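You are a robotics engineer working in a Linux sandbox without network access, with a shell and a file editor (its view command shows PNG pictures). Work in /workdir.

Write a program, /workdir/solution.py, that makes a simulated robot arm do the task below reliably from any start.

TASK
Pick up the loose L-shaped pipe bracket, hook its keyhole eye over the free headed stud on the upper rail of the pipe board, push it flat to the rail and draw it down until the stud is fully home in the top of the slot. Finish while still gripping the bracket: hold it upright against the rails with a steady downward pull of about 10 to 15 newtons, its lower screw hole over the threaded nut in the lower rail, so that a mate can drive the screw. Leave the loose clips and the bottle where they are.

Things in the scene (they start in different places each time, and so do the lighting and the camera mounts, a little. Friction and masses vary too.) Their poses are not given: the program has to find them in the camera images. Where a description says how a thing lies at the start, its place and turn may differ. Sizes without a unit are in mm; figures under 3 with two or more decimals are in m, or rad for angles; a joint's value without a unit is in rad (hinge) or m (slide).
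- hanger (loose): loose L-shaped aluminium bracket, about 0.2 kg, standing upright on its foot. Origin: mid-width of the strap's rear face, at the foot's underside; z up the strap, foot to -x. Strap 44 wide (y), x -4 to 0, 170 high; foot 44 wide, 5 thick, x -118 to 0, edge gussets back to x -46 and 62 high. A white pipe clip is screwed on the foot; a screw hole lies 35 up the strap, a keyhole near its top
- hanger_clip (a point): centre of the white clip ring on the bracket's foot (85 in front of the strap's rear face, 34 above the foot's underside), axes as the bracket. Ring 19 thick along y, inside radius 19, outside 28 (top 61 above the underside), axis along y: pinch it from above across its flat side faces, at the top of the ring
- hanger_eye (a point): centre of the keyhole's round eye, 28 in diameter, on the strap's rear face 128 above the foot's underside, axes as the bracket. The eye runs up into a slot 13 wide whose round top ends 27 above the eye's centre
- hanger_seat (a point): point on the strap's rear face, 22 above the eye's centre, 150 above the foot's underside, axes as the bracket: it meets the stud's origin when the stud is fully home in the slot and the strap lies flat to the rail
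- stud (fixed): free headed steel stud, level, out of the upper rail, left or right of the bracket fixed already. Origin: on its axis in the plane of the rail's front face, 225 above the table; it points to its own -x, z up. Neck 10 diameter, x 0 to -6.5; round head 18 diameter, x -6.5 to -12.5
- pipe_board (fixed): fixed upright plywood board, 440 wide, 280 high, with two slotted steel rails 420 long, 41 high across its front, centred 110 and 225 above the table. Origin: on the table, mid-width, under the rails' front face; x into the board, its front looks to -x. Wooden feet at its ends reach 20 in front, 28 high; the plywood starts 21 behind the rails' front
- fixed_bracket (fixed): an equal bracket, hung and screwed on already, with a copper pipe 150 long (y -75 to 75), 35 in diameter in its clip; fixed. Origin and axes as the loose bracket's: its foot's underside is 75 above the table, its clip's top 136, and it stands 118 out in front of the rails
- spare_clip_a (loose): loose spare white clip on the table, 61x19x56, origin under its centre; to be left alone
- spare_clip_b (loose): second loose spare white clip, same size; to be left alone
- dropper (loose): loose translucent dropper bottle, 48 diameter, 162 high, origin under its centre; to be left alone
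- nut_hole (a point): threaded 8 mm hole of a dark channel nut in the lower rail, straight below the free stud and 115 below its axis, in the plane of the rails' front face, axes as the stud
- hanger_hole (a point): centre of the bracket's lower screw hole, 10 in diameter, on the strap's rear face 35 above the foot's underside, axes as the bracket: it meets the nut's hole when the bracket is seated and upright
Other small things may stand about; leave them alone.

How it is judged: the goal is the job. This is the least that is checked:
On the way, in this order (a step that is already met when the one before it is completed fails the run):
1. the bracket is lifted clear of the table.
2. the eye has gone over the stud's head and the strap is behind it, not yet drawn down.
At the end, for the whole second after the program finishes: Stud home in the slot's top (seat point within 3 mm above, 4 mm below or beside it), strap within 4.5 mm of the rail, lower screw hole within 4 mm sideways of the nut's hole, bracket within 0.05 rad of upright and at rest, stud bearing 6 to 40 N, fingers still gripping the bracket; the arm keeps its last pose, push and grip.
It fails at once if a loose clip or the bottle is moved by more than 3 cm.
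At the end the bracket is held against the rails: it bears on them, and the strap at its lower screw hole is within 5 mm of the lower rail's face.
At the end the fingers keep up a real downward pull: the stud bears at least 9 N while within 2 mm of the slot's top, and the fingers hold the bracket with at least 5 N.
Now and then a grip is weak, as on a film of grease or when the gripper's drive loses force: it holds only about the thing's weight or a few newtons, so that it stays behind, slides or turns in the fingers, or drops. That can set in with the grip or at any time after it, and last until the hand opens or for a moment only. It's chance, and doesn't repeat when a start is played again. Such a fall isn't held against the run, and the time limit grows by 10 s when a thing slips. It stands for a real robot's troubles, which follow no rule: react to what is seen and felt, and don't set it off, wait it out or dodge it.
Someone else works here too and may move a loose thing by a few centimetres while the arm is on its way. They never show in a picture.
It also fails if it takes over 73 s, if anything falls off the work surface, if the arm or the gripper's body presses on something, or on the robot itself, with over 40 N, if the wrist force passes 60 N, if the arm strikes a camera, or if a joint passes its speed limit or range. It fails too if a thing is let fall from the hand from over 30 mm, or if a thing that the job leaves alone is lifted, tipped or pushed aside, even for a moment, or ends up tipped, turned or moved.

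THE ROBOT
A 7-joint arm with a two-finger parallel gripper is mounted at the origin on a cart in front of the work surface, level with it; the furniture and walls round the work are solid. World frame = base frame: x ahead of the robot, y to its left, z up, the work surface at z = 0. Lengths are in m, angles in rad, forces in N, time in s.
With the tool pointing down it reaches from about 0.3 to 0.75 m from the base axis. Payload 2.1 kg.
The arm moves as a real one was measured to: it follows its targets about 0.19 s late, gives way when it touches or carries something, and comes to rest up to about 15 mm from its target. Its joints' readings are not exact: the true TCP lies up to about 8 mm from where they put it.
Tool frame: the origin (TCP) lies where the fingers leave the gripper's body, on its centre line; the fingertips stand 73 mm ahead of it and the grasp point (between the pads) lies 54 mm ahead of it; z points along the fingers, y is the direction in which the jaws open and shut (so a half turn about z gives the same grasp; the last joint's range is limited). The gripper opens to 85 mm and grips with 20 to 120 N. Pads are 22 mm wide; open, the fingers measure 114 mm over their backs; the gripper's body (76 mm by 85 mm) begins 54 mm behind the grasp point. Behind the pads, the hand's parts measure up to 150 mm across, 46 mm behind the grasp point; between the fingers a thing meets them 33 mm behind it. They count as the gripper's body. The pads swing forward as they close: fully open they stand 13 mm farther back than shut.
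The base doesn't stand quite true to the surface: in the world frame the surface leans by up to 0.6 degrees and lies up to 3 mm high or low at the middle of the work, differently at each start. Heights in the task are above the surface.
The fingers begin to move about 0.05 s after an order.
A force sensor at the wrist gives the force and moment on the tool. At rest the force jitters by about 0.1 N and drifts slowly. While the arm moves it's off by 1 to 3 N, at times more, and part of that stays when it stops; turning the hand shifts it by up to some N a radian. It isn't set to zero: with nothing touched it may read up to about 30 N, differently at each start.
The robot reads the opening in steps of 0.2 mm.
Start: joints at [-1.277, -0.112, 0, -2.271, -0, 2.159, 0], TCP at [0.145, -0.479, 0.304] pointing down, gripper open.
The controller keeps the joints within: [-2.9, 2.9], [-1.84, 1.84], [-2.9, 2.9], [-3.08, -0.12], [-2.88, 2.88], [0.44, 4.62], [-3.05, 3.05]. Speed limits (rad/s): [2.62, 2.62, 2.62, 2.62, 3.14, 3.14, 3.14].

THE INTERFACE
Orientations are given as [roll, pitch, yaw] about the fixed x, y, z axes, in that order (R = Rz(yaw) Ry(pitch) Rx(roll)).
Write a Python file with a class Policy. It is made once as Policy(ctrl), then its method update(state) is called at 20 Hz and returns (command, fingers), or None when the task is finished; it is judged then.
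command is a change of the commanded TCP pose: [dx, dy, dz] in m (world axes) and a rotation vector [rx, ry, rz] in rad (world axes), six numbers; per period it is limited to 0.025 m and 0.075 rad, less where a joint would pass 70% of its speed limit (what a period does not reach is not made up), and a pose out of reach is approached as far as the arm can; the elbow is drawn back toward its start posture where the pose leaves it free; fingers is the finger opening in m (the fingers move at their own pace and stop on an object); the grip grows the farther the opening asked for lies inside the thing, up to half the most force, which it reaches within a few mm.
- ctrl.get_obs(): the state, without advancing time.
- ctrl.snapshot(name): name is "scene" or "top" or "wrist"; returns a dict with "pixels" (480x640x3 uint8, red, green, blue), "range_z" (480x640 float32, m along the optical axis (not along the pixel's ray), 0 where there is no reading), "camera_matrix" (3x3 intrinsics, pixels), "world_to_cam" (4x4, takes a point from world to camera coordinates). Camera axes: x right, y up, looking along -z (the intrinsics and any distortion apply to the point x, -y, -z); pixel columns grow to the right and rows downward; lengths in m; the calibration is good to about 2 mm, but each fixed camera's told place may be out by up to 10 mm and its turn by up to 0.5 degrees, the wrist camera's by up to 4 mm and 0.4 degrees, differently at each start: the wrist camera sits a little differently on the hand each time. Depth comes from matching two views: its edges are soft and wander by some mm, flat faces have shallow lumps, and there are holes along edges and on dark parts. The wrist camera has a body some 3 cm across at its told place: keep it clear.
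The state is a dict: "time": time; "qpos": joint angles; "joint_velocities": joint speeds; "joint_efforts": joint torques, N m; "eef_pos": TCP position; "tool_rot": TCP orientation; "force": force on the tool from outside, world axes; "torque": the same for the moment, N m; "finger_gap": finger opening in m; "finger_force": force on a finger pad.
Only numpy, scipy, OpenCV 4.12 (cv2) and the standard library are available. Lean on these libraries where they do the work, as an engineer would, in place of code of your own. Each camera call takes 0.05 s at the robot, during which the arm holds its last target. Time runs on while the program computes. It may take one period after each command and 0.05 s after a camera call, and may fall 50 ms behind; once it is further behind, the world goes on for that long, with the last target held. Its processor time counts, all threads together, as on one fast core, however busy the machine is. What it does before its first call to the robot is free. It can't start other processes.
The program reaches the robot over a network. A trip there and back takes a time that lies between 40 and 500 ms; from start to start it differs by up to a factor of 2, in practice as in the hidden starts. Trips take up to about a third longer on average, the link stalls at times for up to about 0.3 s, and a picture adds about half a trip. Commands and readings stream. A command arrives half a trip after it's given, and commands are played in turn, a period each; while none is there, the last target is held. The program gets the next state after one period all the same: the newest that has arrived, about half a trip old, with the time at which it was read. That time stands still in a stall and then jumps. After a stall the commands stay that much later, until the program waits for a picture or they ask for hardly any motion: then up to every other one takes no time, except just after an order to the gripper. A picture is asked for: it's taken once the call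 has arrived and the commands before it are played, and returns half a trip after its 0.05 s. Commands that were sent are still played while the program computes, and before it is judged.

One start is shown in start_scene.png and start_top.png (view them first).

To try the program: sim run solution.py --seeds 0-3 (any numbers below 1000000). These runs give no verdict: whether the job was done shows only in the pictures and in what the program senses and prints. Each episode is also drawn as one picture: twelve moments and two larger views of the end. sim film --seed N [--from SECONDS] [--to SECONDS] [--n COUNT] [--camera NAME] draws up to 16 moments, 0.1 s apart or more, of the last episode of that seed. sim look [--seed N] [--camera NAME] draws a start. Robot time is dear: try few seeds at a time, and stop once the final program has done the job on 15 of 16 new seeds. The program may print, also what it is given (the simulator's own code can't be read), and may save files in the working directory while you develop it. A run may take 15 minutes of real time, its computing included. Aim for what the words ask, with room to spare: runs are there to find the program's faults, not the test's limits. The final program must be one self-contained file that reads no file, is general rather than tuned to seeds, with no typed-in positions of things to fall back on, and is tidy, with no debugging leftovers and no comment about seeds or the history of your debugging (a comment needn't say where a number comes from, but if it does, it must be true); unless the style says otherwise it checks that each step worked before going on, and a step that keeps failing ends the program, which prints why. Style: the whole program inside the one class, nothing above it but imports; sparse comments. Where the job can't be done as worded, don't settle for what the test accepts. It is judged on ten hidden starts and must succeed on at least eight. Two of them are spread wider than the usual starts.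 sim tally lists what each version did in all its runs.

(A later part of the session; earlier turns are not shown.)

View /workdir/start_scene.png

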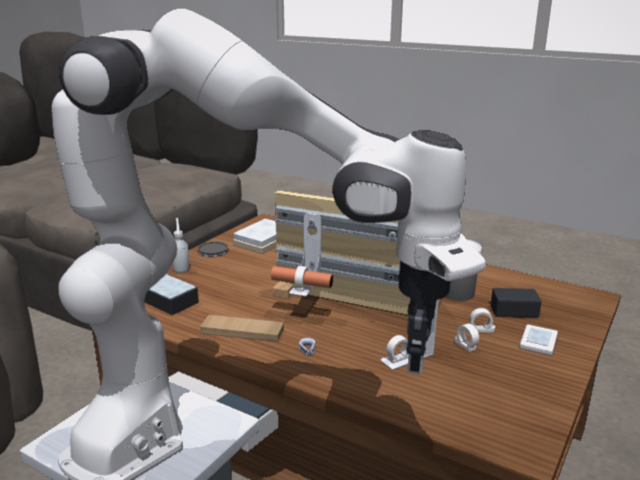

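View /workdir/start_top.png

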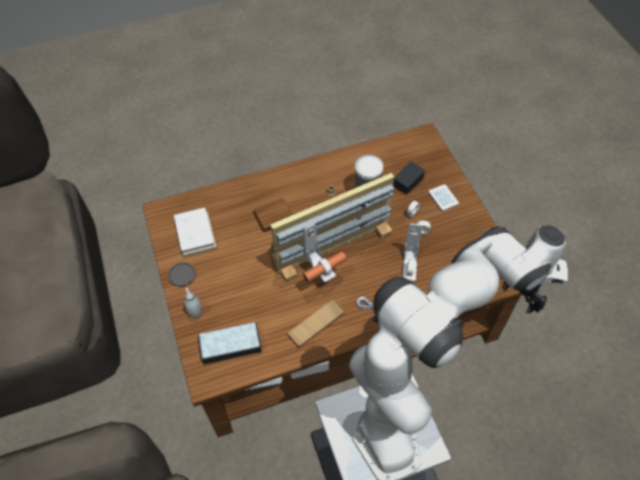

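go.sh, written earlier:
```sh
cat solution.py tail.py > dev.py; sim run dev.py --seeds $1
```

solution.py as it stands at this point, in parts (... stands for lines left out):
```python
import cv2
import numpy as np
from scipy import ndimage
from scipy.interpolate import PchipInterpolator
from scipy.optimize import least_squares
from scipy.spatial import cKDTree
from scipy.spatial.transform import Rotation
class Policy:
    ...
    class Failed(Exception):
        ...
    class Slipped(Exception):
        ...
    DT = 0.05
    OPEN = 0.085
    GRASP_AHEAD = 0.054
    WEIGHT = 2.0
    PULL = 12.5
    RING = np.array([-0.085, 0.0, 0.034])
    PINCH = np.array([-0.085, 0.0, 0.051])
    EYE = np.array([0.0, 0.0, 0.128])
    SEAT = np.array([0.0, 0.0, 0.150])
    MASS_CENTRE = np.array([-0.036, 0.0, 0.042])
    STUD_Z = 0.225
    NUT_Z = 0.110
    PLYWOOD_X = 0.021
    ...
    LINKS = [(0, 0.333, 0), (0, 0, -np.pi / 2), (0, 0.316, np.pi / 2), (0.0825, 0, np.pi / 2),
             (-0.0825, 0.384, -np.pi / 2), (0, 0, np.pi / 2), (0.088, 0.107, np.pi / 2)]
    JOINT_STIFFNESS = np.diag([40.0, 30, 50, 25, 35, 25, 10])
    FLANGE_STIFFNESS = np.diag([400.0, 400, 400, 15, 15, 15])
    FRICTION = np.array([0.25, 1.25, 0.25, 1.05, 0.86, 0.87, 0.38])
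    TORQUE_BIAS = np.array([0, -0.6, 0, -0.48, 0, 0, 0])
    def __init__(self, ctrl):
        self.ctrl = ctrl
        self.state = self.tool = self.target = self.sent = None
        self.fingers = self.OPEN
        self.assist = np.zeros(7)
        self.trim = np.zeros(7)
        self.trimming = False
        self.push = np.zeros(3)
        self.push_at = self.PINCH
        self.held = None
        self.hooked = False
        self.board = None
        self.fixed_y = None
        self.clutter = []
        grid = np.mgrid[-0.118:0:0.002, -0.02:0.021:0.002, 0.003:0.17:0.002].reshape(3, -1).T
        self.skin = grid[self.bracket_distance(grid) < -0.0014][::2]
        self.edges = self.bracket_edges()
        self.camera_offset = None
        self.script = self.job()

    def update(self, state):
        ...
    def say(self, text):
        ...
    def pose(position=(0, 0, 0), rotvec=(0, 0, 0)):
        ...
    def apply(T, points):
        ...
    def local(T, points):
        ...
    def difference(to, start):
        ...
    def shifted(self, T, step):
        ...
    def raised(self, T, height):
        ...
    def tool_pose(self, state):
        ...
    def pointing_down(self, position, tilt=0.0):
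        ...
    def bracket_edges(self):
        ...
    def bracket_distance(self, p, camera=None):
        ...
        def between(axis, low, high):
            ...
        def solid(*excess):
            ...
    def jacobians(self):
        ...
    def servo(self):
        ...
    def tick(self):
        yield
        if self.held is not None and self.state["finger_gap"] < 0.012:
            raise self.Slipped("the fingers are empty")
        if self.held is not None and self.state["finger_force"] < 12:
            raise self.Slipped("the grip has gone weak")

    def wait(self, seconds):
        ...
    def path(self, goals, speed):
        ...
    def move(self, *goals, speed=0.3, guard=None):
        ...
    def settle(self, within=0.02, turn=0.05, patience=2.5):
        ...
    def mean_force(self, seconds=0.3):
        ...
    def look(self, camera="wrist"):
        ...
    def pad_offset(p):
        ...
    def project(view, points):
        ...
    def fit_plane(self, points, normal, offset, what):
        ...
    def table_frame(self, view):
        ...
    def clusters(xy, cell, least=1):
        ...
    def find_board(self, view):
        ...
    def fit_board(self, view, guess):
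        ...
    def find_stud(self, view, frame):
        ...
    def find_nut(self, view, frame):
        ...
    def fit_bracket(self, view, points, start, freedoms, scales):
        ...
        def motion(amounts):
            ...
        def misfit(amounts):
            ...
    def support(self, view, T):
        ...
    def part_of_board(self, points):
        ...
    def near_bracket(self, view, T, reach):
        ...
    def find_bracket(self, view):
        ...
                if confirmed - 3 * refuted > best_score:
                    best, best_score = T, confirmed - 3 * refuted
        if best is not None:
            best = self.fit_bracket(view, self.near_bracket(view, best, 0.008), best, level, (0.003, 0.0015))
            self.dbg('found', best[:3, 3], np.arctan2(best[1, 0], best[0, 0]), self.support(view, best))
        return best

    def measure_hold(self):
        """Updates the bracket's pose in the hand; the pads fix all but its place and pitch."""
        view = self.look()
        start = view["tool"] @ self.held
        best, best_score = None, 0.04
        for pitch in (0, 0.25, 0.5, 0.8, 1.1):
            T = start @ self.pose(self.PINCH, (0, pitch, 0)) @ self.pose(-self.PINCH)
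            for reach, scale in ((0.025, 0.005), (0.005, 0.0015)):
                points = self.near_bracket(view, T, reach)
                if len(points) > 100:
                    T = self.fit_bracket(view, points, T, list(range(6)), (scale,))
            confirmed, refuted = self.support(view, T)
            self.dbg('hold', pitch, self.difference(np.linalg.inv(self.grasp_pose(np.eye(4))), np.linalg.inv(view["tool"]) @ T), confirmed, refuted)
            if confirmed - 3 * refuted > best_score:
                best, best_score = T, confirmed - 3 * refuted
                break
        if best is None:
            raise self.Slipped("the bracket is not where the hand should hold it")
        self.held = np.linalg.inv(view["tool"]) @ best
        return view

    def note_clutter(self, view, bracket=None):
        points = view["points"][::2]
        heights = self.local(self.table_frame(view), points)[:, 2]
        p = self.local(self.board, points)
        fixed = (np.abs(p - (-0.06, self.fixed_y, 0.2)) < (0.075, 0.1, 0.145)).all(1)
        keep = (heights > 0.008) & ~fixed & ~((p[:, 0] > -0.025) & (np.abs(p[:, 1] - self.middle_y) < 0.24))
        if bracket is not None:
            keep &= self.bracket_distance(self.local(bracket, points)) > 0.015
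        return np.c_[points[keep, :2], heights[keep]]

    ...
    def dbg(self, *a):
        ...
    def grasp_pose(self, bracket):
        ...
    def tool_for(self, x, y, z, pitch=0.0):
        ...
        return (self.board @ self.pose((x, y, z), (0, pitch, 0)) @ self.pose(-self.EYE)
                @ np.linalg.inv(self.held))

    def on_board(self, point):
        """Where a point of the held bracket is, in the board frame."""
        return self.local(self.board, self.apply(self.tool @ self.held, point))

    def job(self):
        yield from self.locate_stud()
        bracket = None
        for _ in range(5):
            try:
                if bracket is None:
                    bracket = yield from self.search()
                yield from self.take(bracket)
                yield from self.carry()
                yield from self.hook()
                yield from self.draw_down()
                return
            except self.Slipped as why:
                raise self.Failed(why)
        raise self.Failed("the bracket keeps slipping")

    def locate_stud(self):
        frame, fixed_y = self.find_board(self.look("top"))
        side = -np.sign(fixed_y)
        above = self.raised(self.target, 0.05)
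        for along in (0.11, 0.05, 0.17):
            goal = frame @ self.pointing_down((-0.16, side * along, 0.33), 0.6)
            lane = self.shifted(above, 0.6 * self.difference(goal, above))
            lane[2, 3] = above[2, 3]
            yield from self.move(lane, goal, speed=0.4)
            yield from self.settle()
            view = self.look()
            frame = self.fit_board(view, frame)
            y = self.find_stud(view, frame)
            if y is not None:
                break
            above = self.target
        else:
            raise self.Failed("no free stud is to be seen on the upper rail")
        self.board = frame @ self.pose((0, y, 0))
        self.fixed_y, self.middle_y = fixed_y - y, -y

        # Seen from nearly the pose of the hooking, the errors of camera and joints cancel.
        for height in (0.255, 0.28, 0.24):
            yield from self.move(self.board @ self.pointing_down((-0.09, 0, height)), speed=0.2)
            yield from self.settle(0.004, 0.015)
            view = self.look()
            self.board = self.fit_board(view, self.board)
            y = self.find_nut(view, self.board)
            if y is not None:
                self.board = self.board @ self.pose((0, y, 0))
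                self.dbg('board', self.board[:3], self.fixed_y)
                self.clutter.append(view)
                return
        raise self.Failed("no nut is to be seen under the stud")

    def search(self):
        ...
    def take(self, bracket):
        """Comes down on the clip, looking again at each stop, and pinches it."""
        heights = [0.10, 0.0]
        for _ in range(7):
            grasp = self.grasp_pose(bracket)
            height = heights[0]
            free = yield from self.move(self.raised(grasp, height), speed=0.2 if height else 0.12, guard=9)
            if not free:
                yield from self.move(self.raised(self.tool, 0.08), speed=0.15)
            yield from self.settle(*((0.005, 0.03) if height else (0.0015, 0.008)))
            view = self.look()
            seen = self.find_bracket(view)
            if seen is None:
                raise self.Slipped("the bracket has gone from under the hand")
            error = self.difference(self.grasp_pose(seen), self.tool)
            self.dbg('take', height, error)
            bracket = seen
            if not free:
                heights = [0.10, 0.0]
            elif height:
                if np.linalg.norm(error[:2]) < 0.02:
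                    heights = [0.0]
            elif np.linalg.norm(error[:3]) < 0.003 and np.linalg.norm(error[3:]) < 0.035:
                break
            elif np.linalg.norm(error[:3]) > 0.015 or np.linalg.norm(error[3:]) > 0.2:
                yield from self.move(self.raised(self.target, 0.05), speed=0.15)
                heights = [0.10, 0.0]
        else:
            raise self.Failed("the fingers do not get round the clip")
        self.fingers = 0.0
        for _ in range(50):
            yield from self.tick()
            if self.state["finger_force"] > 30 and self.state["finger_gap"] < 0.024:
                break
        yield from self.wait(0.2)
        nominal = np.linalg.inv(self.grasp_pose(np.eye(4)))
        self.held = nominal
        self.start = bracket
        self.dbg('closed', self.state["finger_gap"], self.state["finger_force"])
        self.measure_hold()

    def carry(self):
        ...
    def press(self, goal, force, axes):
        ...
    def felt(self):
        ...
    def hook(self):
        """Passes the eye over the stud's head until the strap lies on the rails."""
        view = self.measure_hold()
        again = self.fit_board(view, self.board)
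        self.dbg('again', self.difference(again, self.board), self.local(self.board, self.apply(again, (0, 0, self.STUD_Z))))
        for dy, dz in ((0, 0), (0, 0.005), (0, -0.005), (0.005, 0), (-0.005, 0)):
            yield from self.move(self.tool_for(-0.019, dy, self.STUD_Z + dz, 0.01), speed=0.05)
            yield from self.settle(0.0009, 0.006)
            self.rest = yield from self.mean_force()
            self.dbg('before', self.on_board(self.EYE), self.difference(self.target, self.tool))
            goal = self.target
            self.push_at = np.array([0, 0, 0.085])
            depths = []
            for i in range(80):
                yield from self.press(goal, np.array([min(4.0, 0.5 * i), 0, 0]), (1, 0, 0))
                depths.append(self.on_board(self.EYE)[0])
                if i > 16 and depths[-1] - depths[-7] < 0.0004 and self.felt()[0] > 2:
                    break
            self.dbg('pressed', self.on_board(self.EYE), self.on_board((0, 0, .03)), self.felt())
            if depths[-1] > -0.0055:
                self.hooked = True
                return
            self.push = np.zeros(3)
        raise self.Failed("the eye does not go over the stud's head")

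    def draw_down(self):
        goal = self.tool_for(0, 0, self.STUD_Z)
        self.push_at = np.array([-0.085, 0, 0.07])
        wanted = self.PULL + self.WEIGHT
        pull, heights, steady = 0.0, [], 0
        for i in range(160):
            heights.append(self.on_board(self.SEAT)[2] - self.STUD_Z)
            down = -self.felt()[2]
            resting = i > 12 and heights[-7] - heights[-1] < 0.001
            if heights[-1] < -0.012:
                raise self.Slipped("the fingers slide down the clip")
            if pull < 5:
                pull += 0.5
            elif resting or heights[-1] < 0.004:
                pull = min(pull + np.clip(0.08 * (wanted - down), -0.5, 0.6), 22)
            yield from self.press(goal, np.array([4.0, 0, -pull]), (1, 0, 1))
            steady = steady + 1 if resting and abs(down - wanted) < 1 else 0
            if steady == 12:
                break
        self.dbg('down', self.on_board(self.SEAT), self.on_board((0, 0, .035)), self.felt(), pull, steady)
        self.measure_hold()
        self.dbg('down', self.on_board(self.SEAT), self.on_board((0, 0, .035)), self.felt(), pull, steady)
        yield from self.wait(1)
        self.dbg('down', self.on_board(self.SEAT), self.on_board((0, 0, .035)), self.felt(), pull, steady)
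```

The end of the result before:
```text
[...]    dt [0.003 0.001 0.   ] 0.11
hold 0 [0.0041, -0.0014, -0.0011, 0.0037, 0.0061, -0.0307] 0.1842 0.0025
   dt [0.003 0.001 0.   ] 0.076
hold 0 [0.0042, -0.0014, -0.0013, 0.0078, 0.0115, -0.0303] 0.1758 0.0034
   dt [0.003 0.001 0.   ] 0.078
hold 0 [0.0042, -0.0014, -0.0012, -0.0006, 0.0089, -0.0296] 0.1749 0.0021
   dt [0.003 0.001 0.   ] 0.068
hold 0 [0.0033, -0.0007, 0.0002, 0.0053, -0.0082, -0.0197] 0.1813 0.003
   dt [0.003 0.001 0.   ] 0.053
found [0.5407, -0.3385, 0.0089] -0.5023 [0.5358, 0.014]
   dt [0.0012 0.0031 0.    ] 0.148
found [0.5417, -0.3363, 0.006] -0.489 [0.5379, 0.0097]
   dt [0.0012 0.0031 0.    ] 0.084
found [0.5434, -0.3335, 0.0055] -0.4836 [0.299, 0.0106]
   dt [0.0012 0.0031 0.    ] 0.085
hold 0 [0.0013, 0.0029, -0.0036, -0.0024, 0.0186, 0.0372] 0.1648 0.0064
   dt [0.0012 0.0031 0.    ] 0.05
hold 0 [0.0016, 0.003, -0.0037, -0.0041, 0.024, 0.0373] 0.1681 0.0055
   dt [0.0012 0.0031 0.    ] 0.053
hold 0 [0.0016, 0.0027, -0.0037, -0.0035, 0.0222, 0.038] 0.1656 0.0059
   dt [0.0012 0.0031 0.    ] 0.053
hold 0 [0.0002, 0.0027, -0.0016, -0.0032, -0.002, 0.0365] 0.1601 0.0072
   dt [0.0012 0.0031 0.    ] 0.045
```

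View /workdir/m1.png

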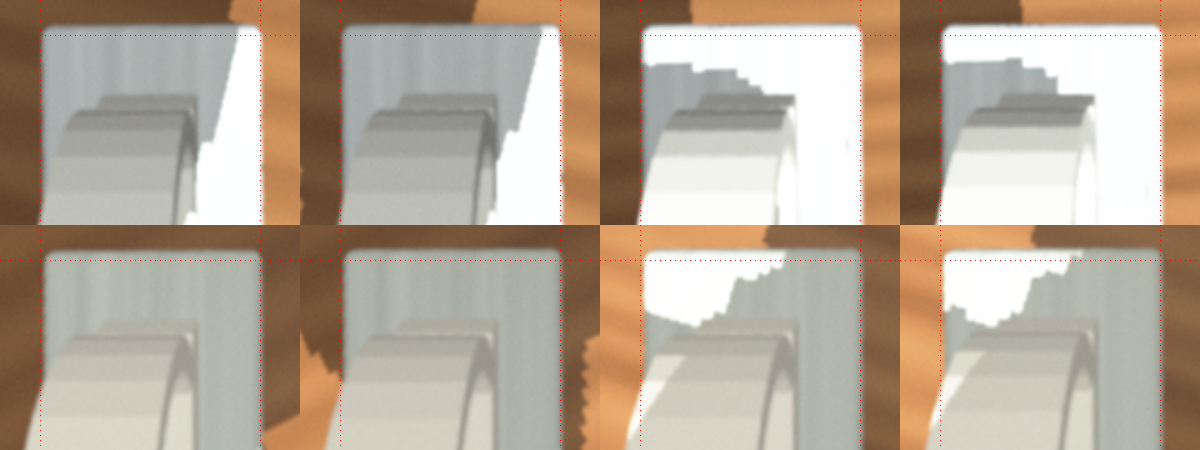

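```bash
cd /workdir; python3 - <<'E'
s=open('solution.py').read()
a=s.index("    def job(");b=s.index("    def locate_stud")
s=s[:a]+'''    def job(self):
        yield from self.locate_stud()
        bracket = None
        for _ in range(5):
            try:
                if bracket is None:
                    bracket = yield from self.search()
                yield from self.take(bracket)
                if not self.hooked:
                    yield from self.carry()
                    yield from self.hook()
                yield from self.draw_down()
                return
            except self.Slipped as why:
                self.say(f"starting over: {why}")
                bracket = yield from self.recover()
        raise self.Failed("the bracket keeps slipping")

'''+s[b:]
s=s.replace('''        if self.held is not None and self.state["finger_gap"] < 0.012:''','''        if self.watching and self.state["finger_gap"] < 0.012:''')
s=s.replace('''        if self.held is not None and self.state["finger_force"] < 12:''','''        if self.watching and self.state["finger_force"] < 12:''')
s=s.replace("        self.hooked = False\n","        self.watching = False\n        self.hooked = False\n",1)
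a=s.index("    def measure_hold");b=s.index("    def note_clutter")
s=s[:a]+'''    def track_bracket(self, view, guess, pitches=(0,)):
        """Pose of the bracket near a guess, or turned from it about the pinch, or None."""
        best, best_score = None, 0.05
        for pitch in pitches:
            T = guess @ self.pose(self.PINCH, (0, pitch, 0)) @ self.pose(-self.PINCH)
            for reach, scale, freedoms in ((0.025, 0.005, [0, 1, 2, 4]), (0.005, 0.0015, range(6))):
                points = self.near_bracket(view, T, reach)
                if len(points) > 100:
                    T = self.fit_bracket(view, points, T, list(freedoms), (scale,))
            confirmed, refuted = self.support(view, T)
            self.dbg('track', pitch, self.difference(np.linalg.inv(view["tool"]) @ T, np.linalg.inv(self.grasp_pose(np.eye(4)))), confirmed, refuted, 'board', self.difference(np.linalg.inv(self.board) @ T, np.eye(4)))
            if confirmed - 3 * refuted > best_score:
                best, best_score = T, confirmed - 3 * refuted
            if best_score > 0.12:
                break
        return best

    def measure_hold(self):
        """Updates the bracket's pose in the hand, which has to be near the intended one."""
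        view = self.look()
        bracket = self.track_bracket(view, view["tool"] @ self.held)
        if bracket is None:
            raise self.Slipped("the bracket is not where the hand should hold it")
        self.held = np.linalg.inv(view["tool"]) @ bracket
        error = self.difference(self.grasp_pose(bracket), view["tool"])
        if np.linalg.norm(error[3:]) > 0.12 or np.linalg.norm(error[:3]) > 0.012:
            raise self.Slipped("the bracket has moved in the fingers")
        return view

'''+s[b:]
s=s.replace('''            view = self.look()
            seen = self.find_bracket(view)
''','''            view = self.look()
            seen = self.track_bracket(view, bracket) if self.hooked else self.find_bracket(view)
''')
s=s.replace("heights = [0.10, 0.0]\n        for _","heights = [0.0] if self.hooked else [0.10, 0.0]\n        for _")
s=s.replace('''        self.start = bracket
''','''        self.watching = True
''')
a=s.index("        for dy, dz in ((0, 0)");b=s.index("    def draw_down")
s=s[:a]+'''        for dy, dz in ((0, 0), (0, 0.005), (0, -0.005), (0.005, 0), (-0.005, 0)):
            yield from self.move(self.tool_for(-0.019, dy, self.STUD_Z + dz, 0.01), speed=0.05)
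            yield from self.settle(0.0012, 0.006)
            self.rest = yield from self.mean_force()
            self.dbg('before', self.on_board(self.EYE), self.difference(self.target, self.tool))
            goal = self.tool_for(0.002, dy, self.STUD_Z + dz, 0.01)
            for self.target in self.path([goal], 0.025) + [goal] * 10:
                yield from self.tick()
                if self.felt()[0] > 2:
                    break
            self.dbg('touch', self.on_board(self.EYE), self.on_board((0, 0, .03)), self.felt())
            self.push_at = np.array([0, 0, 0.085])
            depths = []
            for i in range(50):
                yield from self.press(goal, np.array([4.0, 0, 0]), (1, 0, 0))
                depths.append(self.on_board(self.EYE)[0])
                if i > 10 and depths[-1] - depths[-7] < 0.0004 and self.felt()[0] > 2:
                    break
            self.dbg('pressed', self.on_board(self.EYE), self.on_board((0, 0, .03)), self.felt())
            self.measure_hold()
            if self.on_board(self.EYE)[0] > -0.0055:
                self.hooked = True
                return
            self.push = np.zeros(3)
        raise self.Failed("the eye does not go over the stud's head")

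'''+s[b:]
s=s.replace("if heights[-1] < -0.012:","if heights[-1] < -0.009:")
s=s.replace('''        self.dbg('down', self.on_board(self.SEAT), self.on_board((0, 0, .035)), self.felt(), pull, steady)
        yield from self.wait(1)
''','')
s+='''
    def recover(self):
        """Sets the bracket down unless it hangs, lets go, and returns where it is seen."""
        self.watching, self.push = False, np.zeros(3)
        self.target = self.tool
        yield from self.settle()
        view = self.look()
        guess = view["tool"] @ (self.held if self.held is not None else np.eye(4))
        bracket = self.track_bracket(view, guess, (0, 0.3, 0.6, 0.9, 1.2))
        if bracket is not None:
            stud = self.local(bracket, self.apply(self.board, (0, 0, self.STUD_Z)))
            self.hooked = bool((np.abs(stud - (0, 0, 0.139)) < (0.007, 0.008, 0.02)).all())
            if not self.hooked and self.state["finger_gap"] > 0.012:
                bracket = yield from self.set_down(bracket)
        self.held, self.fingers = None, self.OPEN
        yield from self.wait(0.9)
        if self.hooked:
            return self.board @ self.pose((0, 0, self.STUD_Z - self.SEAT[2]))
        yield from self.move(self.raised(self.target, 0.1), speed=0.15)
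        yield from self.settle()
        return self.find_bracket(self.look())

    def set_down(self, bracket):
        """Lowers the bracket onto its heel and rolls it over that onto its foot."""
        pitch = np.arctan2(-bracket[:3, 0] @ self.board[:3, 2], bracket[:3, 2] @ self.board[:3, 2])
        lowest = self.local(self.board, self.apply(bracket, [(0, 0, 0), (-0.118, 0, 0)]))[:, 2].min()
        landed = self.raised(bracket, -lowest - 0.002)
        pinch = self.local(bracket, self.apply(self.tool, (0, 0, self.GRASP_AHEAD)))
        goals = []
        for share in (0, 0.33, 0.66, 1):
            rolled = landed @ self.pose(rotvec=(0, -share * pitch, 0))
            T = self.shifted(self.tool, np.r_[0, 0, 0, -share * np.clip(pitch, 0, 0.6) * bracket[:3, 1]])
            T[:3, 3] = self.apply(rolled, pinch) - self.GRASP_AHEAD * T[:3, 2]
            goals.append(T)
        self.dbg('set down', pitch, lowest, pinch)
        yield from self.move(*goals, speed=0.1, guard=14)
        yield from self.settle(patience=0.6)
        return rolled
'''
open('solution.py','w').write(s)
E
sh go.sh 10-17
```

```text
seed 10: ran (32.21 s, 0.44 s of it while the program computed)
  peaks (forces smoothed over 0.04 s; joint_speed as a share of its limit): {'wrist_N': 18.13, 'joint_speed': 0.3}
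  printed:
    5.4 nut 0.9345 -0.0024 0.0012
    5.4 board [[0.9991, 0.043, -0.0032, 0.6207], [-0.043, 0.999, 0.0147, -0.0218], [0.0039, -0.0145, 0.9999, 0.0047]] 0.1881
    8.4 found [0.5394, -0.2818, 0.0057] -0.48 [0.5451, 0.0136]
    10.8 found [0.5401, -0.2793, 0.0039] -0.4784 [0.5282, 0.0038]
    10.8 take 0.1 [-0.0003, 0.0036, -0.0999, 0.0034, -0.0002, 0.0003]
    13.3 found [0.5421, -0.2767, 0.0034] -0.4761 [0.2935, 0.0127]
    13.3 take 0.0 [0.0014, 0.0032, -0.0014, 0.0053, 0.0035, -0.0004]
    14.6 found [0.5423, -0.2766, 0.0034] -0.4745 [0.2948, 0.014]
    14.6 take 0.0 [-0.0, -0.0001, -0.001, 0.0026, 0.0022, -0.0031]
    15.8 closed 0.0177 58.6095
    15.8 track 0 [-0.0012, 0.0009, 0.0037, 0.003, -0.0242, -0.006] 0.1614 0.0025 board [-0.0681, -0.2584, -0.0073, 0.0053, 0.0273, -0.4236]
    15.8 carry 0.0437 -0.07 [-0.0648, -0.2598, 0.1206]
    17.3 track 0 [-0.0012, 0.0008, 0.0033, 0.004, -0.0247, -0.0063] 0.1631 0.0055 board [-0.0681, -0.2592, 0.0387, 0.0053, 0.0263, -0.4245]
    22.3 track 0 [-0.0009, 0.001, 0.0027, 0.0026, -0.0162, -0.0069] 0.1605 0.0059 board [-0.0294, -0.0004, 0.0963, -0.0022, -0.0052, 0.0011]
    22.3 again [-0.0003, 0.0, 0.0001, 0.0021, -0.0, 0.0024] [-0.0003, -0.0005, 0.2251]
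    23.8 before [-0.0185, -0.0002, 0.2248] [-0.0006, 0.0003, 0.0005, 0.002, 0.003, -0.0001]
    25.5 touch [0.0022, -0.0002, 0.2249] [0.0015, -0.0004, 0.1269] [0.1925, 0.031, 0.2164]
    26.2 pressed [0.0028, -0.0002, 0.2253] [0.0019, -0.0004, 0.1273] [4.4749, 0.1362, -0.3455]
    26.2 track 0 [-0.0009, 0.0007, 0.0025, 0.0094, -0.011, -0.0074] 0.1648 0.0055 board [0.0017, -0.0002, 0.0975, 0.0049, 0.0043, 0.0022]
    30.6 down [0.0017, 0.0004, 0.2219] [0.0009, 0.0006, 0.1069] [7.7207, -0.1653, -14.5137] 9.1909 12
    30.6 track 0 [-0.0001, 0.0007, 0.0014, 0.0035, 0.0, -0.0055] 0.1656 0.0059 board [0.0015, 0.0007, 0.0729, -0.0037, -0.0045, 0.0002]
    30.6 down [0.0008, 0.0013, 0.2229] [0.0013, 0.0008, 0.1079] [7.7207, -0.1653, -14.5137] 9.1909 12
    log 22013408
seed 11: ran (36.68 s, 0.64 s of it while the program computed)
  peaks (forces smoothed over 0.04 s; joint_speed as a share of its limit): {'wrist_N': 15.39, 'joint_speed': 0.33}
  printed:
    6.0 nut 0.8929 -0.0056 0.0016
    6.0 board [[0.9957, 0.091, -0.0197, 0.6336], [-0.0908, 0.9958, 0.0081, 0.1345], [0.0204, -0.0063, 0.9998, 0.0002]] -0.2191
    9.2 found [0.5168, -0.3542, 0.003] -0.0227 [0.5909, 0.025]
    11.8 found [0.5145, -0.3541, -0.0] -0.0364 [0.5451, 0.0123]
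    11.8 take 0.1 [-0.0029, 0.0009, -0.1008, 0.0046, 0.006, -0.0134]
    15.4 found [0.5164, -0.352, -0.0001] -0.0328 [0.2791, 0.0076]
    15.4 take 0.0 [0.0014, 0.0013, -0.0008, 0.0017, 0.0007, 0.0037]
    16.8 closed 0.0177 58.7774
    16.8 track 0 [0.0017, -0.0005, 0.0023, -0.0012, -0.0127, -0.0115] 0.1559 0.003 board [-0.0726, -0.4963, -0.0039, -0.0109, 0.028, 0.0694]
    16.8 carry 0.0444 -0.16 [-0.069, -0.4952, 0.1242]
    18.5 track 0 [0.0014, -0.0007, 0.0027, -0.0046, -0.0219, -0.0151] 0.1571 0.0051 board [-0.0709, -0.4953, 0.0417, -0.0125, 0.0334, 0.071]
    25.9 track 0 [0.0021, -0.0006, 0.002, 0.0044, -0.0193, -0.0143] 0.1614 0.0064 board [-0.0271, -0.0012, 0.0977, 0.0061, -0.0023, 0.0001]
    25.9 again [-0.0045, 0.0003, 0.0003, 0.0014, 0.0004, 0.0235] [-0.0044, -0.0005, 0.2254]
    27.6 before [-0.0186, -0.0005, 0.2243] [-0.0004, 0.0007, 0.0009, 0.0021, 0.0026, -0.0009]
    29.4 touch [0.0023, -0.0009, 0.2246] [0.0015, -0.001, 0.1266] [0.1066, 0.2472, -0.0874]
    30.1 pressed [0.0027, -0.0004, 0.2249] [0.0018, -0.0006, 0.1269] [4.5056, 0.0559, -0.4757]
    30.1 track 0 [0.0012, -0.0002, 0.0029, -0.001, -0.0197, -0.0106] 0.1537 0.0038 board [0.0005, -0.0009, 0.0959, -0.0061, 0.0111, -0.0024]
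    34.7 down [0.0006, -0.0002, 0.2223] [-0.0001, -0.0006, 0.1073] [7.0133, 0.793, -14.5618] 8.9274 12
    34.7 track 0 [0.0019, 0.0005, 0.0019, -0.0131, -0.0097, -0.0063] 0.1554 0.0068 board [0.0003, -0.0014, 0.0734, -0.0158, -0.0034, -0.0046]
    34.7 down [-0.0002, 0.0009, 0.2233] [0.0002, -0.0009, 0.1083] [7.0133, 0.793, -14.5618] 8.9274 12
    log 22013540
seed 12: ran (33.55 s, 0.51 s of it while the program computed)
  peaks (forces smoothed over 0.04 s; joint_speed as a share of its limit): {'wrist_N': 16.97, 'joint_speed': 0.32}
  printed:
    5.5 nut 0.8632 -0.0024 0.0008
    5.5 board [[0.9993, 0.0328, -0.0181, 0.5598], [-0.0325, 0.9993, 0.0203, 0.0408], [0.0188, -0.0197, 0.9996, 0.0084]] 0.1766
    8.3 found [0.5139, -0.326, 0.0117] -0.2119 [0.5684, 0.0068]
    10.9 found [0.5153, -0.324, 0.0088] -0.2076 [0.532, 0.0076]
    10.9 take 0.1 [-0.0003, 0.0015, -0.1013, 0.0009, 0.0026, 0.0037]
    13.8 found [0.5174, -0.3211, 0.0085] -0.2054 [0.2922, 0.0131]
    13.8 take 0.0 [0.0009, 0.0021, -0.001, 0.0046, 0.0002, 0.0]
    15.1 closed 0.0177 58.216
    15.1 track 0 [0.0007, -0.0018, 0.003, 0.0067, -0.0157, -0.0221] 0.1601 0.0051 board [-0.0308, -0.3648, -0.0082, 0.0005, 0.0225, -0.153]
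    15.1 carry 0.0441 -0.07 [-0.028, -0.3651, 0.1198]
    16.8 track 0 [0.0005, -0.0019, 0.0035, 0.0036, -0.025, -0.0215] 0.1618 0.0064 board [-0.0297, -0.3639, 0.0369, -0.0018, 0.0303, -0.1511]
    22.4 track 0 [0.0001, -0.0012, 0.0033, 0.0018, -0.0235, -0.0202] 0.1618 0.0068 board [-0.0297, -0.001, 0.0963, -0.0028, 0.0002, 0.0004]
    22.4 again [-0.0006, 0.0, 0.0001, 0.0026, -0.0006, 0.0005] [-0.0007, -0.0006, 0.2251]
    24.3 before [-0.0188, 0.0007, 0.2242] [-0.0003, -0.0004, 0.0008, -0.0011, 0.0002, -0.0036]
    26.1 touch [0.0021, 0.0003, 0.2247] [0.0011, 0.0005, 0.1267] [0.241, -0.1751, -0.1901]
    26.7 pressed [0.0024, 0.0006, 0.2248] [0.0013, 0.0008, 0.1268] [4.0345, -0.1211, -0.543]
    26.7 track 0 [0.0007, -0.0015, 0.0027, 0.0071, -0.0133, -0.0192] 0.1648 0.0076 board [0.0015, 0.0011, 0.0974, 0.0071, 0.0014, 0.002]
    31.7 down [0.0013, 0.0001, 0.2219] [0.0006, 0.0001, 0.1069] [7.0759, 0.2919, -13.5256] 8.0883 12
    31.7 track 0 [0.0014, -0.0013, 0.0017, 0.0017, -0.0018, -0.0194] 0.1593 0.0042 board [0.0011, -0.0002, 0.0728, -0.0055, -0.0054, 0.0006]
    31.7 down [0.0003, 0.0007, 0.2228] [0.0009, 0.0, 0.1078] [7.0759, 0.2919, -13.5256] 8.0883 12
    log 22013245
seed 13: ran (30.85 s, 0.38 s of it while the program computed)
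  peaks (forces smoothed over 0.04 s; joint_speed as a share of its limit): {'wrist_N': 14.95, 'joint_speed': 0.28}; upsets: ['hanger was moved 32 mm at 4.4 s']
  printed:
    5.2 nut 0.8799 -0.0016 0.0016
    5.2 board [[1.0, 0.0004, 0.003, 0.6347], [-0.0005, 0.9999, 0.0118, -0.1335], [-0.003, -0.0118, 0.9999, 0.0045]] 0.2045
    7.8 found [0.5059, -0.3055, 0.0062] -0.1614 [0.5722, 0.011]
    10.2 found [0.5066, -0.3052, 0.0044] -0.1659 [0.5294, 0.008]
    10.2 take 0.1 [-0.0016, -0.0005, -0.0996, -0.0004, 0.0045, -0.0058]
    13.1 found [0.5084, -0.3027, 0.0043] -0.1618 [0.3033, 0.0064]
    13.1 take 0.0 [0.0006, 0.0014, -0.0007, 0.0053, 0.0003, 0.0002]
    14.2 closed 0.0177 58.4305
    14.2 track 0 [0.0009, -0.0013, 0.0021, -0.0018, -0.0091, -0.0126] 0.172 0.003 board [-0.1263, -0.1709, -0.0038, -0.0014, 0.0122, -0.154]
    14.2 carry 0.03 -0.07 [-0.1247, -0.1708, 0.1242]
    15.8 track 0 [0.0004, -0.0015, 0.0031, 0.002, -0.0231, -0.0139] 0.1677 0.003 board [-0.1263, -0.1699, 0.0266, 0.0034, 0.0255, -0.1494]
    19.6 track 0 [0.0016, -0.0012, 0.0019, 0.0038, -0.0163, -0.0122] 0.1656 0.0059 board [-0.027, -0.0007, 0.0987, -0.001, -0.0066, -0.0004]
    19.6 again [0.0006, 0.0, 0.0002, 0.002, -0.0009, 0.0021] [0.0004, -0.0004, 0.2252]
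    21.5 before [-0.0189, -0.0001, 0.2245] [-0.0001, 0.0002, 0.0006, -0.0007, 0.0008, -0.0016]
    23.3 touch [0.0017, 0.0008, 0.2249] [0.0008, 0.0007, 0.1269] [0.0059, 0.2562, 0.0977]
    24.2 pressed [0.0034, 0.0, 0.2256] [0.0026, -0.0001, 0.1276] [4.2346, 0.2865, -0.5845]
    24.2 track 0 [0.0011, -0.0015, 0.0019, 0.0094, -0.0076, -0.0125] 0.1622 0.0034 board [0.0018, 0.0001, 0.0975, 0.0039, 0.0006, 0.0026]
    29.1 down [0.0018, 0.0004, 0.2226] [0.0011, 0.0007, 0.1076] [7.073, -0.601, -14.7372] 9.5175 12
    29.1 track 0 [0.002, -0.0017, 0.0003, 0.0115, 0.0092, -0.014] 0.1626 0.0051 board [0.0018, 0.001, 0.0742, 0.0042, -0.011, 0.0016]
    29.1 down [0.0002, 0.0004, 0.2242] [0.0014, 0.0009, 0.1092] [7.073, -0.601, -14.7372] 9.5175 12
    log 22013377
seed 14: ran (25.82 s, 0.33 s of it while the program computed)
  peaks (forces smoothed over 0.04 s; joint_speed as a share of its limit): {'wrist_N': 2.5, 'joint_speed': 0.31}
  printed:
    5.5 nut 0.8769 -0.004 0.0012
    5.5 board [[0.971, -0.2385, -0.0182, 0.6185], [0.2388, 0.9709, 0.018, 0.1584], [0.0134, -0.0219, 0.9997, 0.0043]] -0.185
    8.4 found [0.5393, -0.3268, 0.0076] -0.418 [0.5506, 0.0093]
    10.8 found [0.54, -0.3245, 0.0054] -0.413 [0.5282, 0.008]
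    10.8 take 0.1 [-0.0007, 0.0022, -0.1004, 0.0037, 0.0011, 0.0033]
    13.4 found [0.5419, -0.3217, 0.0051] -0.4076 [0.3024, 0.0136]
    13.4 take 0.0 [0.0006, 0.0015, -0.0008, 0.0046, -0.0001, 0.0026]
    14.6 closed 0.0177 58.3823
    14.6 track 0 [-0.0003, -0.0024, 0.0025, 0.0066, -0.0126, -0.0089] 0.1711 0.0076 board [-0.1895, -0.4485, -0.0079, 0.0025, 0.022, -0.6443]
    14.6 carry 0.0442 -0.16 [-0.187, -0.4497, 0.1201]
    16.1 track 0 [-0.0003, -0.0023, 0.0023, 0.0029, -0.0151, -0.0059] 0.1762 0.0064 board [-0.1878, -0.4484, 0.0386, 0.0002, 0.0229, -0.6456]
    24.0 track 0 [-0.0003, -0.0024, 0.0024, 0.0056, -0.0122, -0.0099] 0.1711 0.0051 board [-0.0301, 0.0, 0.0954, 0.0029, 0.0013, 0.0042]
     24.0 s: giving up: too little of the board is in view
    log 22070600
seed 15: ran (33.65 s, 0.47 s of it while the program computed)
  peaks (forces smoothed over 0.04 s; joint_speed as a share of its limit): {'wrist_N': 14.83, 'joint_speed': 0.31}
  printed:
    6.0 nut 0.8302 -0.0064 0.0012
    6.0 board [[0.9959, 0.0878, -0.0201, 0.6466], [-0.0877, 0.9961, 0.0083, 0.0605], [0.0207, -0.0065, 0.9998, 0.0066]] -0.1744
    9.2 found [0.5489, -0.3713, 0.0065] -0.2836 [0.5714, 0.0119]
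    12.2 found [0.5491, -0.3689, 0.0022] -0.2789 [0.5337, 0.0055]
    12.2 take 0.1 [-0.0011, 0.0015, -0.1027, 0.0039, 0.0017, 0.0033]
    15.0 found [0.5507, -0.3656, 0.0018] -0.2701 [0.3003, 0.0148]
    15.0 take 0.0 [0.0004, 0.002, -0.0012, 0.0022, 0.0015, 0.0092]
    16.2 closed 0.0177 58.5787
    16.2 track 0 [-0.0006, -0.0013, 0.0036, 0.0082, -0.0178, -0.0184] 0.1563 0.0038 board [-0.0587, -0.4346, -0.0085, 0.0013, 0.0256, -0.1722]
    16.2 carry 0.0443 -0.16 [-0.0554, -0.435, 0.1195]
    17.7 track 0 [-0.0004, -0.0013, 0.0033, 0.0133, -0.0185, -0.0148] 0.1601 0.0051 board [-0.0567, -0.4341, 0.0384, 0.0048, 0.0243, -0.1729]
    24.5 track 0 [0.0001, -0.0009, 0.0027, 0.0047, -0.0138, -0.0155] 0.1609 0.0076 board [-0.0258, -0.001, 0.0992, -0.0108, -0.0089, 0.0017]
    24.5 again [-0.0012, 0.0001, 0.0002, 0.0019, -0.0002, 0.0033] [-0.0012, -0.0004, 0.2253]
    26.5 before [-0.0189, 0.0003, 0.2251] [-0.0002, -0.0003, 0.0001, 0.0009, 0.0021, 0.0002]
    28.3 touch [0.0018, -0.0002, 0.2252] [0.0009, -0.0003, 0.1272] [0.2574, 0.1798, -0.0197]
    28.9 pressed [0.0022, -0.0001, 0.2254] [0.0013, -0.0003, 0.1274] [4.4043, 0.1882, -0.1243]
    28.9 track 0 [-0.0003, -0.0013, 0.0029, 0.0127, -0.0112, -0.0187] 0.1609 0.0055 board [0.0007, 0.0002, 0.0971, 0.0078, 0.0071, 0.0044]
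    32.0 down [0.0007, -0.0, 0.2216] [-0.0003, 0.0001, 0.1066] [6.5348, 0.4091, -15.3624] 11.4709 12
    32.0 track 0 [0.0004, -0.0012, 0.0019, 0.0075, -0.0009, -0.0178] 0.1584 0.0051 board [0.0002, 0.0001, 0.0726, -0.0043, -0.0023, 0.0009]
    32.0 down [-0.0002, 0.0007, 0.2226] [0.0001, 0.0003, 0.1076] [6.5348, 0.4091, -15.3624] 11.4709 12
    log 22073852
seed 16: ran (31.72 s, 0.42 s of it while the program computed)
  peaks (forces smoothed over 0.04 s; joint_speed as a share of its limit): {'wrist_N': 17.38, 'joint_speed': 0.28}; upsets: ['hanger was moved 20 mm at 4.9 s']
  printed:
    5.5 nut 0.8397 -0.0012 0.0012
    5.5 board [[0.9994, -0.0349, -0.0084, 0.6287], [0.035, 0.9992, 0.0189, -0.0913], [0.0078, -0.0191, 0.9998, 0.0086]] 0.168
    8.2 found [0.5576, -0.2691, 0.0108] -0.0442 [0.5447, 0.0064]
    10.9 found [0.5578, -0.2673, 0.009] -0.044 [0.5265, 0.008]
    10.9 take 0.1 [-0.001, 0.0026, -0.1, 0.0001, 0.0041, 0.0016]
    14.0 found [0.5588, -0.2642, 0.009] -0.0382 [0.3134, 0.0085]
    14.0 take 0.0 [0.0002, 0.0019, -0.0008, 0.0034, 0.0013, 0.0037]
    15.4 closed 0.0177 58.3962
    15.4 track 0 [0.0001, -0.0012, 0.0021, -0.0, -0.0129, -0.0112] 0.1766 0.0042 board [-0.076, -0.172, -0.0038, -0.0017, 0.0163, -0.0662]
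    15.4 carry 0.033 -0.07 [-0.0739, -0.1718, 0.1242]
    17.1 track 0 [-0.0001, -0.0012, 0.0024, 0.0004, -0.0209, -0.0114] 0.169 0.0042 board [-0.0759, -0.1724, 0.0307, -0.001, 0.0231, -0.0658]
    20.8 track 0 [0.0012, -0.0012, 0.001, 0.0026, -0.013, -0.0125] 0.1643 0.003 board [-0.0264, -0.0007, 0.0995, -0.0012, -0.0087, 0.0022]
    20.8 again [0.0002, 0.0, 0.0003, 0.002, -0.0002, 0.0042] [0.0002, -0.0005, 0.2253]
    22.7 before [-0.0189, -0.0001, 0.2245] [-0.0002, 0.0002, 0.0007, -0.002, 0.002, -0.0014]
    24.5 touch [0.0021, 0.0004, 0.2249] [0.0013, 0.0005, 0.1269] [-0.0618, -0.0888, -0.0333]
    25.1 pressed [0.0029, 0.0001, 0.2256] [0.0021, 0.0002, 0.1276] [4.0509, -0.127, -0.7489]
    25.1 track 0 [0.0006, -0.0015, 0.0012, 0.008, -0.0051, -0.0143] 0.1626 0.0064 board [0.0012, 0.0005, 0.0973, 0.0057, 0.0017, 0.0035]
    29.9 down [0.0012, 0.0006, 0.2227] [0.0004, 0.0009, 0.1077] [6.959, -1.084, -14.3602] 9.0152 12
    29.9 track 0 [0.0015, -0.0018, -0.0004, 0.0125, 0.0126, -0.0164] 0.1601 0.0047 board [0.001, 0.0013, 0.0743, 0.0066, -0.0114, 0.0032]
    29.9 down [-0.0007, 0.0003, 0.2243] [0.0006, 0.0011, 0.1093] [6.959, -1.084, -14.3602] 9.0152 12
    log 22079375
seed 17: ran (32.56 s, 0.46 s of it while the program computed)
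  peaks (forces smoothed over 0.04 s; joint_speed as a share of its limit): {'wrist_N': 15.73, 'joint_speed': 0.32}
  printed:
    5.5 nut 0.8957 -0.0056 0.0008
    5.5 board [[0.9992, -0.0383, -0.0147, 0.6224], [0.0383, 0.9993, 0.0011, 0.102], [0.0146, -0.0017, 0.9999, 0.0094]] -0.2203
    8.5 found [0.5524, -0.2776, 0.0076] -0.1249 [0.5498, 0.0148]
    11.1 found [0.5525, -0.2767, 0.0053] -0.128 [0.5303, 0.011]
    11.1 take 0.1 [-0.0017, 0.0003, -0.1004, 0.0029, 0.0032, -0.0047]
    13.7 found [0.5544, -0.2743, 0.005] -0.1237 [0.2939, 0.0106]
    13.7 take 0.0 [0.0007, 0.0014, -0.0008, 0.0044, -0.0, 0.0009]
    14.8 closed 0.0177 58.3686
    14.8 track 0 [0.0002, -0.0015, 0.0031, -0.002, -0.0178, -0.0088] 0.1546 0.0047 board [-0.0831, -0.3746, -0.0057, -0.0076, 0.0253, -0.1561]
    14.8 carry 0.0444 -0.16 [-0.0798, -0.3739, 0.1222]
    16.4 track 0 [0.0, -0.0017, 0.0033, 0.0022, -0.0241, -0.0125] 0.1554 0.0051 board [-0.0819, -0.373, 0.0406, -0.0026, 0.0288, -0.1516]
    22.8 track 0 [0.0002, -0.0018, 0.0028, 0.0069, -0.0193, -0.0141] 0.1584 0.0085 board [-0.0293, -0.0005, 0.0964, 0.0036, -0.002, 0.0021]
    22.8 again [-0.0006, -0.0, 0.0002, 0.002, -0.0002, 0.0034] [-0.0007, -0.0005, 0.2252]
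    24.4 before [-0.0186, 0.0001, 0.2246] [-0.0004, -0.0001, 0.0006, -0.0026, 0.0022, -0.0004]
    26.2 touch [0.0017, -0.0003, 0.2247] [0.0009, -0.0002, 0.1267] [0.0236, 0.0514, 0.2094]
    26.8 pressed [0.0021, -0.0003, 0.2248] [0.0012, -0.0003, 0.1268] [4.3943, 0.1907, -0.236]
    26.8 track 0 [0.0002, -0.0021, 0.0028, 0.0114, -0.0148, -0.0158] 0.1609 0.0072 board [0.0008, -0.0, 0.0967, 0.0039, 0.0056, 0.0014]
    30.9 down [0.001, -0.0002, 0.2219] [0.0002, -0.0002, 0.1069] [7.0609, 0.4273, -14.5477] 9.2938 12
    30.9 track 0 [0.0008, -0.0022, 0.0019, 0.0091, -0.0037, -0.017] 0.1588 0.0064 board [0.0005, -0.0001, 0.0728, -0.0025, -0.0038, 0.0054]
    30.9 down [-0.0, 0.0002, 0.2228] [0.0004, -0.0, 0.1078] [7.0609, 0.4273, -14.5477] 9.2938 12
    log 22088898
seed 10 drawn, picture: /workdir/pics/film_14_10.png
seed 11 drawn, picture: /workdir/pics/film_14_11.png
seed 12 drawn, picture: /workdir/pics/film_14_12.png
seed 13 drawn, picture: /workdir/pics/film_14_13.png
seed 14 drawn, picture: /workdir/pics/film_14_14.png
seed 15 drawn, picture: /workdir/pics/film_14_15.png
seed 16 drawn, picture: /workdir/pics/film_14_16.png
seed 17 drawn, picture: /workdir/pics/film_14_17.png
8 run
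```

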